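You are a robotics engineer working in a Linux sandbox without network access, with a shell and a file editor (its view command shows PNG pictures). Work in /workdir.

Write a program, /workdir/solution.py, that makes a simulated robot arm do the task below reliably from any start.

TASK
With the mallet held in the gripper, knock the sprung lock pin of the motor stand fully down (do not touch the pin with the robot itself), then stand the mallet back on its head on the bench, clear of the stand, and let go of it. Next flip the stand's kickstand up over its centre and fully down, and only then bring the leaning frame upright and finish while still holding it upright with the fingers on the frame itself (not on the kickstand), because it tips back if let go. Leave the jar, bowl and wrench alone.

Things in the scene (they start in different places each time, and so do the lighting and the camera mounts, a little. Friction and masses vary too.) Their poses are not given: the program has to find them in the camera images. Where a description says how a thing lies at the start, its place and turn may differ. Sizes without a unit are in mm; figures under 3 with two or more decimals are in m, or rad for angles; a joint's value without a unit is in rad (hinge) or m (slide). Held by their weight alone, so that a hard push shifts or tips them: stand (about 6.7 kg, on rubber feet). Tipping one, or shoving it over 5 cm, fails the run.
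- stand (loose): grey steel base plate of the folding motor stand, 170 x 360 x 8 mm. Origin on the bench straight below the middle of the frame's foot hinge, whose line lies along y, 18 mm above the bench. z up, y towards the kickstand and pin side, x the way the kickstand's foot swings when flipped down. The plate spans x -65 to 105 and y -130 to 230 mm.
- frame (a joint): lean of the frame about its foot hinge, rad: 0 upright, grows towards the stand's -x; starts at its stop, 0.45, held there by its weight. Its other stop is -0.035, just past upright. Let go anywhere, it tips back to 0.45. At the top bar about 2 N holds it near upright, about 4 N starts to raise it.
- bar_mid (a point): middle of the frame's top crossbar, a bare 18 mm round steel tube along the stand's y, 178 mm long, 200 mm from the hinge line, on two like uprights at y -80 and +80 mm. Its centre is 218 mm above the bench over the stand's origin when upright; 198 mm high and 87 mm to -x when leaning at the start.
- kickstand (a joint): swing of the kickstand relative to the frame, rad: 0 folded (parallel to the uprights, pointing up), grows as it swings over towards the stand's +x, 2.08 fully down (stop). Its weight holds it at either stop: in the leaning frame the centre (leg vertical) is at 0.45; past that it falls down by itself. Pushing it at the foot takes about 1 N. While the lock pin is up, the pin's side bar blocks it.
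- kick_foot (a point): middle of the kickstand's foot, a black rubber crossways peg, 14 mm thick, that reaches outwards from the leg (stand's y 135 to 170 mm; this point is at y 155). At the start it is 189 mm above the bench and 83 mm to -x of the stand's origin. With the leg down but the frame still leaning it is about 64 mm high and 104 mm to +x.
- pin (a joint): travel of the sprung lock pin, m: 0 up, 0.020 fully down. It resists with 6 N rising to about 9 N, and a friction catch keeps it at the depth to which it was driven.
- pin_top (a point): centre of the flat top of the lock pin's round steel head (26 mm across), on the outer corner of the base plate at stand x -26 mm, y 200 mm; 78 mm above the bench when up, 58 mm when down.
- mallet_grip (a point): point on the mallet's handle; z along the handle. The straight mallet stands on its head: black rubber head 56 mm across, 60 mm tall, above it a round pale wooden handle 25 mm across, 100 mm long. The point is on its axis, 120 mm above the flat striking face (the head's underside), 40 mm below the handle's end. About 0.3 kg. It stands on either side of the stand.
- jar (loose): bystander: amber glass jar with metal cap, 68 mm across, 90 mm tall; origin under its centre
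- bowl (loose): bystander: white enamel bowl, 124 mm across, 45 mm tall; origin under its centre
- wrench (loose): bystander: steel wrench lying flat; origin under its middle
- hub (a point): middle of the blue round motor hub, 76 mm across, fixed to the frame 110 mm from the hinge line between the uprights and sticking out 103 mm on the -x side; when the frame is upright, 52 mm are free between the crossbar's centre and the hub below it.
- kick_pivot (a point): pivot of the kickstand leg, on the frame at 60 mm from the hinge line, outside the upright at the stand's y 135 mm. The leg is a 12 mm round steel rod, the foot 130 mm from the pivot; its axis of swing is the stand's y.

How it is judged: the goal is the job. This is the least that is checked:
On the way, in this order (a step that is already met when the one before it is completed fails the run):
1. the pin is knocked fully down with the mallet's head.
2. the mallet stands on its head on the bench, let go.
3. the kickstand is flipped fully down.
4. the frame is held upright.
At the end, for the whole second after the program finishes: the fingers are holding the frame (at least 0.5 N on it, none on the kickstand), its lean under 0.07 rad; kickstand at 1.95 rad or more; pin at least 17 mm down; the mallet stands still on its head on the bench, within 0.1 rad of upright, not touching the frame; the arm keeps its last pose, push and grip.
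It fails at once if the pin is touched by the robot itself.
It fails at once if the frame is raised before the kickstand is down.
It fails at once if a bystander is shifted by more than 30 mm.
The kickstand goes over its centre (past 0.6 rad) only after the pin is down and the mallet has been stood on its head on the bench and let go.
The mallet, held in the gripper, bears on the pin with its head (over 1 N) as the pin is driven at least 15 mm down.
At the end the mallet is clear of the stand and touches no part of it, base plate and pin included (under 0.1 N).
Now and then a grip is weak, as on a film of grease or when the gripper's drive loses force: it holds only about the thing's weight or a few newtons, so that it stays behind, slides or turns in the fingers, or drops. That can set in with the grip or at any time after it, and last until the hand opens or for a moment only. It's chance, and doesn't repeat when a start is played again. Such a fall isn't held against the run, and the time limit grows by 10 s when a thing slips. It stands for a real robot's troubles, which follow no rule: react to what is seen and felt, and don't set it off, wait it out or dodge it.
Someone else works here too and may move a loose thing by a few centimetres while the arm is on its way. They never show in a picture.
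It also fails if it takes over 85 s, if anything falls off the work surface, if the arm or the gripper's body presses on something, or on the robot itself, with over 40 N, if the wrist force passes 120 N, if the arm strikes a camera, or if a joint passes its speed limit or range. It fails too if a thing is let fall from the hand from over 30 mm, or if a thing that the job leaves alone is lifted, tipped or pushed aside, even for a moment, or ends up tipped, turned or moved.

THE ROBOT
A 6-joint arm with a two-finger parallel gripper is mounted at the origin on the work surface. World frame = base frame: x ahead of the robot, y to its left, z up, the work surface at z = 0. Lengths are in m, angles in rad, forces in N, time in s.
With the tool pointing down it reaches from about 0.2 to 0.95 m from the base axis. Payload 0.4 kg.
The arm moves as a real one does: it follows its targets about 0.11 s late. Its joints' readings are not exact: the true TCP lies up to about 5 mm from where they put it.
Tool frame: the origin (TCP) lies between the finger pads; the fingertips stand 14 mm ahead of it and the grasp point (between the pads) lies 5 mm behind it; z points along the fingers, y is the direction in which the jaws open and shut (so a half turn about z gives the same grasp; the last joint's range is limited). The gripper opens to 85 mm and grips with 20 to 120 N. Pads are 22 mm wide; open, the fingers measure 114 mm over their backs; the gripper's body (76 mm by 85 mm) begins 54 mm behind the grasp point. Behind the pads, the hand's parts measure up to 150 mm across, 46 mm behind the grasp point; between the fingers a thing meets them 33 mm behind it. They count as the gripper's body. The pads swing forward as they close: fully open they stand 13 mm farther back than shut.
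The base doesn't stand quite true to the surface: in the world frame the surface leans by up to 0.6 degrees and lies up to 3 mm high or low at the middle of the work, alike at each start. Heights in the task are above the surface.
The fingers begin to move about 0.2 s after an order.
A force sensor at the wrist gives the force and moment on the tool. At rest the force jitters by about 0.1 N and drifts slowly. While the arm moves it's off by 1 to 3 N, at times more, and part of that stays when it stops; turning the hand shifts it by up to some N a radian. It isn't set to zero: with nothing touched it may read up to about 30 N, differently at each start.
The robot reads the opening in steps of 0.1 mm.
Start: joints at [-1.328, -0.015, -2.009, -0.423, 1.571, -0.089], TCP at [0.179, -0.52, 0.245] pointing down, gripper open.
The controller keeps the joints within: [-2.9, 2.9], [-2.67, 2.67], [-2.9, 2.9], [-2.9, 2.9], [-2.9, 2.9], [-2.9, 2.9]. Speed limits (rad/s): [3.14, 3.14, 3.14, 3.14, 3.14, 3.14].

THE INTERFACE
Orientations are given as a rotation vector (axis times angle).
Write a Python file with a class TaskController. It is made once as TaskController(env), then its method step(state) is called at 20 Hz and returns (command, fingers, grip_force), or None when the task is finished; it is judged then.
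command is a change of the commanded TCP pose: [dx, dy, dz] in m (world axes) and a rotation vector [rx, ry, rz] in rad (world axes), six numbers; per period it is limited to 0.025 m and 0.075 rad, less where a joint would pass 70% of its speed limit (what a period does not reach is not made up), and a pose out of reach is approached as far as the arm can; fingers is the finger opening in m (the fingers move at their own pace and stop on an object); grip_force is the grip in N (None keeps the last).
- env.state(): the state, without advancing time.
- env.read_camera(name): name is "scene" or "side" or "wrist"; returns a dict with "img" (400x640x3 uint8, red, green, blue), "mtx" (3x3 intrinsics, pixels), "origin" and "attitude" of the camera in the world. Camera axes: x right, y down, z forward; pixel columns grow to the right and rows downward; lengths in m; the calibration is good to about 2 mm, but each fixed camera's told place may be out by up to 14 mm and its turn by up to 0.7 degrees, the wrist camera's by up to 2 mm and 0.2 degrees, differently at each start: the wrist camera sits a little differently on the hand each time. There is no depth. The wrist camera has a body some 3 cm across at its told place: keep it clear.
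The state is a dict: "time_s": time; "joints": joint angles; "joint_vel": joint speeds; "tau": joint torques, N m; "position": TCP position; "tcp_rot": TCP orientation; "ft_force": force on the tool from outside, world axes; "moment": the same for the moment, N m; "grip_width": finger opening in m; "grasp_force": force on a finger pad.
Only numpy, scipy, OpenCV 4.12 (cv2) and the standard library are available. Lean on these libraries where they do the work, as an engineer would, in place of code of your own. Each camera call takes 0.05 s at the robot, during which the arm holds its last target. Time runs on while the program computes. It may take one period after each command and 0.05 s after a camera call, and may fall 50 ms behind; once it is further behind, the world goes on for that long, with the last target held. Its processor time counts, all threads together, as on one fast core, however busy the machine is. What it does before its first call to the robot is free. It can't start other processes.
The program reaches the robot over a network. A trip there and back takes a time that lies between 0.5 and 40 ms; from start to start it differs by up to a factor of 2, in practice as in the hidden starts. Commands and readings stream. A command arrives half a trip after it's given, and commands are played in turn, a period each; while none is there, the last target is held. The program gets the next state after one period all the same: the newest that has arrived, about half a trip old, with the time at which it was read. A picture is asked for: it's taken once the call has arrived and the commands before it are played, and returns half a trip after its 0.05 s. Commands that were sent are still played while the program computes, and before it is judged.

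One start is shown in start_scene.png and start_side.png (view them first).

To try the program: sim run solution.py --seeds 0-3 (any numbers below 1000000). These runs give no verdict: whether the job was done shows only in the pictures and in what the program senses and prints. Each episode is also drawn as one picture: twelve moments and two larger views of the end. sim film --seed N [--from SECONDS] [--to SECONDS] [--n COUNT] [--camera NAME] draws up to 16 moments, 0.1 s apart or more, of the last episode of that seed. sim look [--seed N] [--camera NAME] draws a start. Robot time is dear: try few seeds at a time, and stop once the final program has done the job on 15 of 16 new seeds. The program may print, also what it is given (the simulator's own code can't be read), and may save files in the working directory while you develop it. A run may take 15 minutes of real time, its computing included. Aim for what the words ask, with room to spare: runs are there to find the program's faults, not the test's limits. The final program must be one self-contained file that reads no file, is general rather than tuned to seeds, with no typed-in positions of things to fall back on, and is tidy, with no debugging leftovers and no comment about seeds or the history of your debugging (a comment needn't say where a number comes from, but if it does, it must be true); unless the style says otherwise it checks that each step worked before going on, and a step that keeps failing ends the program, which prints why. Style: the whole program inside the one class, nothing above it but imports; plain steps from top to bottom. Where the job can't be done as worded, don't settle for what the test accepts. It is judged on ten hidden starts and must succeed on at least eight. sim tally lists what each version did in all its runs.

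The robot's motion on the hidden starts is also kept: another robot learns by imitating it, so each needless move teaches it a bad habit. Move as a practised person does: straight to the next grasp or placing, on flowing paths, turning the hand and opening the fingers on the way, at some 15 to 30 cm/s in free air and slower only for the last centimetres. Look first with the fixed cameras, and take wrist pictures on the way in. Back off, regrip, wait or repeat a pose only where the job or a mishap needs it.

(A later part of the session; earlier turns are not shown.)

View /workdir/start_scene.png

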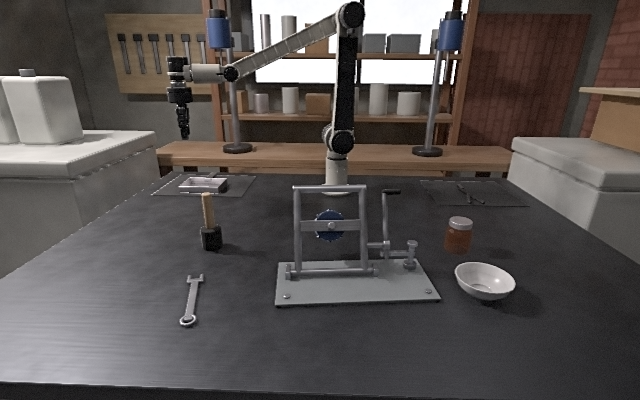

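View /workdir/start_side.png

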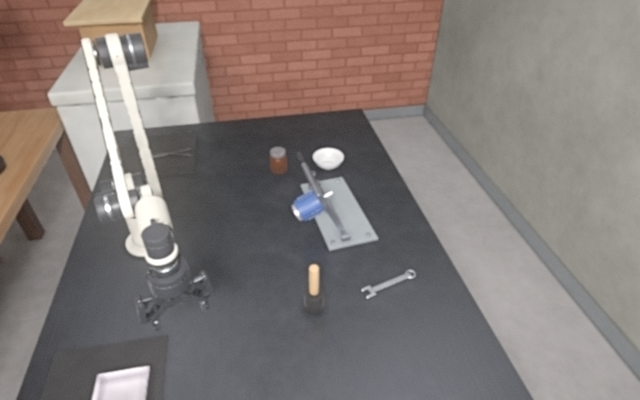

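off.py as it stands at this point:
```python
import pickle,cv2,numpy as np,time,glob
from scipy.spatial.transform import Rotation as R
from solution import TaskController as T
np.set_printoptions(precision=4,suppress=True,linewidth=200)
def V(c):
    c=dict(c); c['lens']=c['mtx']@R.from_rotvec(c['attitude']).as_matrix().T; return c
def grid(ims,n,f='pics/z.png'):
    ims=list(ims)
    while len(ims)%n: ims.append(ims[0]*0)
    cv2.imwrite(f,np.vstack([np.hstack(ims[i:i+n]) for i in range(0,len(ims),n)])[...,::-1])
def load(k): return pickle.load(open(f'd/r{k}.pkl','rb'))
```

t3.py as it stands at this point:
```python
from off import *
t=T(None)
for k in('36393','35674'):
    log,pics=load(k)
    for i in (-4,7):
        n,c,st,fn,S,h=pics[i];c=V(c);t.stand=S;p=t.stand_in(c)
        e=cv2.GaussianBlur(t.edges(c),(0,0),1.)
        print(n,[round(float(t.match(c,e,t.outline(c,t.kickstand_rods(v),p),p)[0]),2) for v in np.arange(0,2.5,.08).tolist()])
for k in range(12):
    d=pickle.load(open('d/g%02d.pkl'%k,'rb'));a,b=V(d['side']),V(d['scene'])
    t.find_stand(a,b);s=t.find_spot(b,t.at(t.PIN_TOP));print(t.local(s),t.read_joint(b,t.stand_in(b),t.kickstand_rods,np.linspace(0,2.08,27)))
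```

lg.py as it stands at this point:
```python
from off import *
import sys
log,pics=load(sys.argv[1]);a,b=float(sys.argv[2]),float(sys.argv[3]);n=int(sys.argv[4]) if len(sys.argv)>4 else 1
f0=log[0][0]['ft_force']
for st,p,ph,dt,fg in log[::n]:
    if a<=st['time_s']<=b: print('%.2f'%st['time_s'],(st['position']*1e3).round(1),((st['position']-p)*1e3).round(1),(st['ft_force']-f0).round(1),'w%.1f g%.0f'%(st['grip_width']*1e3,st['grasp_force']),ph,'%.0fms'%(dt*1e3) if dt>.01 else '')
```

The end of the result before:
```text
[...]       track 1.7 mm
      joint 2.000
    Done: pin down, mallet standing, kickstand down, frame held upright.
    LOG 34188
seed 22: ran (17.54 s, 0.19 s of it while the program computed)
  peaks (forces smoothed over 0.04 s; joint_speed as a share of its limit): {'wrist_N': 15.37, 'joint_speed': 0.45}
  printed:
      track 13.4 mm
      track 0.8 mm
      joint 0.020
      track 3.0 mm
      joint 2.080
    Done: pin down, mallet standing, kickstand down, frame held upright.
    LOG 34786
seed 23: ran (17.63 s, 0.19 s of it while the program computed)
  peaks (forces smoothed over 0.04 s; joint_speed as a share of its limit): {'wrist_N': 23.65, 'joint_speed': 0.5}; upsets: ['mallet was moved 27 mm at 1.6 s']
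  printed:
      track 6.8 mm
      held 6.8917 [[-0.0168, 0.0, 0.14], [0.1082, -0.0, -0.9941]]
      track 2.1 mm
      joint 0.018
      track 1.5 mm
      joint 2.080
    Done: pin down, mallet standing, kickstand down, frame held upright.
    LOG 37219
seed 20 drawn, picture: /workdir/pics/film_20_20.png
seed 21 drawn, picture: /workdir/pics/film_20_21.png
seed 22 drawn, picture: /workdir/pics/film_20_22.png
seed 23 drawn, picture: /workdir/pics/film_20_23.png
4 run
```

```bash
cd /workdir; cat > t3.py <<'E'
from off import *
t=T(None)
def foot(c,pose,k):
    grey=cv2.cvtColor(c['img'],cv2.COLOR_RGB2GRAY).astype(np.float32)+10
    a,b,_=t.kickstand_rods(k)[1]
    line=np.linspace(a,b,6)[2:5]
    pts=np.array([line+[0,0,z] for z in(-.013,0,.013)]).reshape(-1,3)
    px=t.project(c,R.from_euler('z',pose[3]).apply(pts)+pose[:3]).astype(np.float32).reshape(3,-1,2)
    lo,mid,hi=cv2.remap(grey,px,None,cv2.INTER_LINEAR).mean(1)
    return round(float(1-mid/min(lo,hi)),2)
ims=[]
for k in('36393','35674','35534','34188','34786','37219'):
    log,pics=load(k)
    n,c,st,fn,S,h=[p for p in pics if p[0]=='scene' and p[2]['grip_width']>.05][-1];c=V(c);t.stand=S;p=t.stand_in(c)
    print([foot(c,p,v) for v in np.arange(1.6,2.3,.04)])
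    u=t.project(c,t.at([0,.12,.05])).astype(int);ims.append(cv2.resize(c['img'][u[1]-40:u[1]+40,u[0]-64:u[0]+64],(640,400),interpolation=cv2.INTER_CUBIC))
for k in range(12):
    d=pickle.load(open('d/g%02d.pkl'%k,'rb'));a,b=V(d['side']),V(d['scene'])
    t.find_stand(a,b);p=t.stand_in(b);print([foot(b,p,v) for v in np.arange(1.6,2.3,.04)])
for n,c,st,fn,S,h in pics:
    if n=='wrist' and .02<st['grip_width']<.03:
        c=V(c);im=c['img'].copy();p=t.wood(c)[0].astype(int);im[p[:,1],p[:,0]]=(0,255,0);ims.append(im)
grid(ims,3)
E
python3 t3.py; python3 lg.py 37219 3.5 9.5 2
```

View /workdir/pics/z.png

```text
[0.01, -0.01, 0.09, -0.21, -0.2, -0.43, -0.23, 0.09, -0.08, -0.33, -1.22, 0.15, 0.38, 0.26, -1.22, -1.9, -0.81, -0.0]
[0.1, -0.24, -0.21, -0.02, -0.06, -0.47, -0.23, 0.05, -0.02, -0.47, -0.86, 0.18, 0.44, 0.34, -0.63, -1.02, -1.48, -0.18]
[-0.1, -0.01, 0.03, -0.02, -0.02, -0.04, 0.04, -0.25, -0.42, -0.68, -5.51, 0.3, 0.73, 0.05, -1.43, -5.43, -0.53, 0.01]
[-0.21, 0.03, 0.2, 0.08, -0.81, -1.04, 0.11, 0.28, -0.18, -1.28, -4.89, 0.5, 0.64, 0.48, -1.41, -2.61, -1.22, 0.0]
[-0.23, -0.34, 0.11, 0.21, -0.25, -0.42, -0.0, -0.08, -0.49, -0.94, -0.47, 0.42, 0.56, -0.43, -1.15, -1.8, -0.2, 0.0]
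[0.0, -0.05, -0.18, -0.01, 0.19, 0.03, -0.89, -0.52, -0.11, -0.33, -2.63, 0.19, 0.43, 0.11, -1.2, -2.71, -0.17, 0.0]
[0.02, -0.13, -0.01, 0.08, -0.21, -0.31, -0.08, 0.23, 0.31, -0.33, -0.9, -0.47, -0.21, -0.14, -0.07, -0.05, -0.03, -0.03]
[-0.51, -0.07, 0.21, -0.19, -0.3, -0.06, 0.14, 0.06, -0.39, -0.32, -0.06, -0.05, -0.03, -0.02, -0.02, -0.01, -0.01, 0.01]
[-1.01, -0.55, 0.42, -0.1, -0.97, -0.2, 0.03, -0.3, -0.3, -0.1, -0.04, -0.03, -0.01, -0.01, -0.02, -0.02, -0.02, -0.0]
[-0.14, -0.43, -0.22, -0.53, -0.93, -0.59, -0.19, 0.07, 0.23, 0.0, -0.24, -0.57, -0.5, -0.12, -0.01, -0.02, -0.02, -0.0]
[-0.47, -0.22, 0.24, -0.17, -0.31, -0.31, 0.01, 0.18, 0.0, -0.47, -0.21, -0.04, -0.03, -0.01, -0.0, 0.0, 0.01, 0.0]
[0.04, -0.63, -0.02, 0.26, -0.23, -0.48, -0.3, -0.08, -0.06, -0.05, -0.07, -0.1, -0.21, -0.27, -0.31, -0.19, -0.12, -0.05]
[0.03, 0.07, -0.99, -0.99, 0.35, 0.56, -0.19, -1.19, -0.27, -0.03, -0.16, -0.33, -0.32, -0.08, -0.01, -0.01, -0.01, -0.02]
[0.24, -0.47, -0.37, 0.14, 0.39, -0.36, -0.69, 0.04, -0.15, -0.25, -0.1, -0.03, -0.02, -0.02, -0.02, -0.01, -0.01, -0.01]
[0.08, -0.26, -0.25, 0.03, -0.02, -0.59, -0.27, 0.17, 0.26, -0.38, -0.31, -0.27, -0.04, -0.03, -0.01, -0.01, -0.0, 0.0]
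[-0.05, -0.19, 0.05, -0.37, -0.35, -0.45, -0.04, 0.24, 0.04, -0.37, -0.24, -0.16, -0.16, -0.14, -0.09, -0.07, -0.06, -0.06]
[0.26, -0.5, -0.32, 0.19, -0.16, -0.27, -0.29, 0.06, 0.18, -0.03, -0.6, -0.21, -0.04, -0.02, -0.01, -0.01, -0.02, -0.01]
[-0.77, -0.73, 0.51, 0.0, -1.46, -0.04, -0.06, -0.03, -0.36, -0.41, -0.1, -0.01, -0.01, -0.01, -0.01, -0.01, -0.01, -0.0]
3.58 [ 568.1 -369.   134.5] [ 0.2 -0.   0.5] [-0.7  0.8  0.3] w62.2 g0 knock_pin/grasp_mallet/close_on_mallet/close_on/wait 
3.67 [ 568.1 -369.   134.4] [ 0.2 -0.   0.4] [-0.7  0.7  0.3] w47.3 g0 knock_pin/grasp_mallet/close_on_mallet/close_on/wait 
3.77 [ 568.1 -369.   134.4] [ 0.2 -0.   0.4] [-0.7  0.7  0.4] w31.7 g0 knock_pin/grasp_mallet/close_on_mallet/close_on/wait 
3.96 [ 568.4 -369.1  134.7] [ 0.5 -0.1 -1.1] [-0.8  0.4  3. ] w23.1 g68 knock_pin/carry/follow 
4.06 [ 568.4 -369.   134.7] [  0.5  -0.1 -11.2] [-0.6  0.6  3. ] w23.1 g68 knock_pin/carry/follow 
4.16 [ 566.2 -368.5  135.2] [ -1.7   0.5 -31.3] [ 0.7 -0.3 -1.9] w23.1 g68 knock_pin/carry/follow 
4.26 [ 564.1 -366.2  143.2] [ -3.8   2.8 -48.6] [-0.4  1.4 -5.4] w23.4 g50 knock_pin/carry/follow 
4.36 [ 564.8 -366.9  165. ] [ -3.1   0.2 -52.1] [-0.5  0.1 -3.2] w23.4 g49 knock_pin/carry/follow 
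4.46 [ 565.7 -367.   190.7] [ -2.4 -10.5 -46.9] [-1.2 -0.  -3.2] w23.4 g49 knock_pin/carry/follow 
4.56 [ 564.8 -365.1  215.4] [ -3.7 -29.9 -32.3] [-1.4 -1.  -2.2] w23.4 g49 knock_pin/carry/follow 
4.66 [ 565.2 -353.3  234.3] [ -3.8 -44.6 -15.2] [-0.7  0.  -3.2] w23.4 g48 knock_pin/carry/follow 
4.76 [ 567.2 -332.   245.5] [ -2.1 -51.7  -4.1] [-0.4 -0.2 -0.8] w23.4 g48 knock_pin/carry/follow 
4.86 [ 567.6 -305.1  247. ] [ -1.5 -56.8  -2.5] [-0.6  0.9 -3.3] w23.4 g48 knock_pin/carry/follow 
4.96 [ 567.3 -275.2  246.3] [ -0.8 -58.9  -3.2] [-0.3 -0.1 -2.7] w23.4 g48 knock_pin/carry/follow 
5.06 [ 567.3 -243.1  246.4] [  0.6 -55.4  -3.1] [-0.2  1.4 -1.8] w23.4 g48 knock_pin/carry/follow 
5.16 [ 567.3 -209.8  246.6] [  2.2 -49.   -3. ] [-0.5  0.9 -3. ] w23.4 g48 knock_pin/carry/follow 
5.26 [ 566.  -181.2  246.7] [  2.3 -47.4  -2.9] [-0.5  0.4 -3.2] w23.4 g47 knock_pin/carry/follow 
5.36 [ 564.5 -153.9  246.7] [  2.4 -47.1  -2.8] [-0.5  1.  -3.1] w23.4 g47 knock_pin/carry/follow 
5.46 [ 563.  -127.   246.8] [  2.3 -47.1  -2.8] [ 0.1  0.4 -3.6] w23.4 g47 knock_pin/carry/follow 
5.56 [ 561.5 -100.1  246.8] [  2.3 -47.2  -2.7] [-0.3  0.6 -3.3] w23.4 g47 knock_pin/carry/follow 
5.66 [560.  -73.2 246.9] [  2.5 -47.4  -2.7] [-1.   0.2 -3.6] w23.4 g47 knock_pin/carry/follow 
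5.76 [558.4 -46.3 246.9] [  6.6 -48.3  -2.7] [-0.7  1.3 -2.3] w23.4 g47 knock_pin/carry/follow 
5.86 [555.5 -18.9 247. ] [ 17.4 -45.8  -2.6] [ 0.6  0.5 -2.3] w23.4 g47 knock_pin/carry/follow 
5.96 [547.4   8.1 247.1] [ 29.1 -37.1  -2.5] [-0.1  1.2 -2.4] w23.4 g47 knock_pin/carry/follow 
6.14 [522.3  42.1 247.9] [ 24.7 -17.1  -0.7] [-1.2  1.4 -3.2] w23.4 g48 knock_pin/follow 
6.24 [511.2  47.6 248.3] [ 29.6 -22.6   5. ] [ 0.7 -0.8 -2.4] w23.4 g48 knock_pin/follow 
6.34 [494.2  59.9 246.5] [ 19.3 -15.7  13.8] [-0.  -0.4 -2.7] w23.3 g48 knock_pin/follow 
6.44 [480.8  71.  239.5] [ 5.5 -5.5 19.9] [-1.8  1.2 -1.6] w23.3 g48 knock_pin/follow 
6.54 [475.6  75.3 229.1] [-1.7 -1.1 22.7] [-2.8  0.3 -2.1] w22.8 g69 knock_pin/follow 
6.64 [476.6  76.2 218.3] [-2.3 -0.1 22.6] [-3.8  0.6  5. ] w22.7 g69 knock_pin/follow 
6.74 [478.3  76.4 207.1] [-1.3  0.1 16.6] [-3.6  0.3  5.2] w22.7 g69 knock_pin/follow 
6.84 [482.8  76.6 202.6] [ 3.   0.3 13.1] [-1.5  0.8 14.7] w22.7 g71 knock_pin/follow 
7.10 [486.8  76.8 202.4] [ 7.   0.5 11. ] [-5.3 -0.1 23. ] w22.7 g72 stand_mallet/set_mallet_down/carry/follow 
7.20 [486.8  76.8 202.4] [7.  0.5 0.7] [-5.   0.1 22.9] w22.7 g72 stand_mallet/set_mallet_down/carry/follow 
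7.30 [484.3  76.7 202.6] [  5.8  -1.1 -19.7] [0.4 0.2 8.1] w22.7 g71 stand_mallet/set_mallet_down/carry/follow 
7.40 [477.7  75.9 205.5] [  5.8 -10.  -37.5] [-1.2  0.7 -5.9] w22.7 g70 stand_mallet/set_mallet_down/carry/follow 
7.50 [474.3  76.7 222.6] [ 15.9 -25.8 -30.8] [ 0.5 -1.1 -3.6] w22.7 g70 stand_mallet/set_mallet_down/carry/follow 
7.60 [467.3  87.5 241.3] [ 25.6 -35.4 -14.1] [ 1.1 -0.7 -2.6] w22.7 g70 stand_mallet/set_mallet_down/carry/follow 
7.70 [455.5 105.  252.8] [ 30.7 -38.6  -2.8] [ 1.   0.2 -2.1] w22.7 g70 stand_mallet/set_mallet_down/carry/follow 
7.80 [438.6 125.2 254.6] [ 30.7 -39.1  -1.1] [-0.4  0.1 -3.3] w22.7 g70 stand_mallet/set_mallet_down/carry/follow 
7.90 [421.2 146.6 254.4] [ 30.3 -38.4  -1.2] [-1.1 -0.5 -3.2] w22.7 g70 stand_mallet/set_mallet_down/follow 
8.07 [399.9 172.3 254.6] [ 24.6 -31.9   2.4] [ 0.5  0.4 -3.3] w22.7 g70 stand_mallet/set_mallet_down/follow 
8.18 [387.3 189.1 254. ] [ 22.3 -27.6  12.1] [-0.1  1.7 -3.1] w22.7 g70 stand_mallet/set_mallet_down/follow 
8.28 [373.4 207.  248.8] [ 11.9 -13.9  22.9] [-1.3  2.  -2.2] w22.7 g70 stand_mallet/set_mallet_down/follow 
8.38 [365.1 216.8 237.9] [ 3.7 -4.3 29.2] [-1.1  1.5 -3.1] w22.7 g70 stand_mallet/set_mallet_down/follow 
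8.47 [362.  220.3 222.2] [ 0.7 -0.9 30.8] [-0.8  1.  -2.7] w22.7 g70 stand_mallet/set_mallet_down/follow 
8.57 [361.3 220.9 205.2] [-0.  -0.3 31. ] [-0.7  0.4 -3.3] w22.7 g70 stand_mallet/set_mallet_down/follow 
8.68 [361.3 221.  188. ] [-0.  -0.2 29.8] [ 0.2  1.2 -3.6] w22.7 g70 stand_mallet/set_mallet_down/follow 
8.78 [361.3 220.9 171. ] [-0.1 -0.2 23.3] [-0.6  0.3 -3.2] w22.7 g70 stand_mallet/set_mallet_down/follow 
8.88 [360.9 220.8 156.4] [-0.5 -0.4 12.1] [-0.6  0.8 -3.5] w22.7 g70 stand_mallet/set_mallet_down/follow 
8.97 [360.8 220.5 147.7] [-0.6 -0.7  4.7] [-0.4  0.1 -4.1] w22.7 g70 stand_mallet/set_mallet_down/press 
9.07 [361.5 220.5 145.1] [ 0.1 -0.6  4. ] [-0.2  0.6 -3.1] w22.7 g70 stand_mallet/set_mallet_down/press 
9.18 [362.9 220.8 144.5] [ 1.5 -0.4  1.5] [-2.1 -0.4  3.3] w22.7 g70 stand_mallet/set_mallet_down/open_to/wait 
9.28 [363.2 220.7 144.5] [ 1.9 -0.5  1.5] [-2.4 -0.8  3.9] w22.7 g70 stand_mallet/set_mallet_down/open_to/wait 
9.38 [362.9 220.8 144.2] [ 1.5 -0.4  1.1] [-0.4  0.1 -0.1] w25.2 g0 stand_mallet/set_mallet_down/open_to/wait 
9.47 [362.1 221.2 143.7] [0.8 0.  0.4] [-0.4  0.1  0. ] w39.7 g0 stand_mallet/set_mallet_down/follow
```

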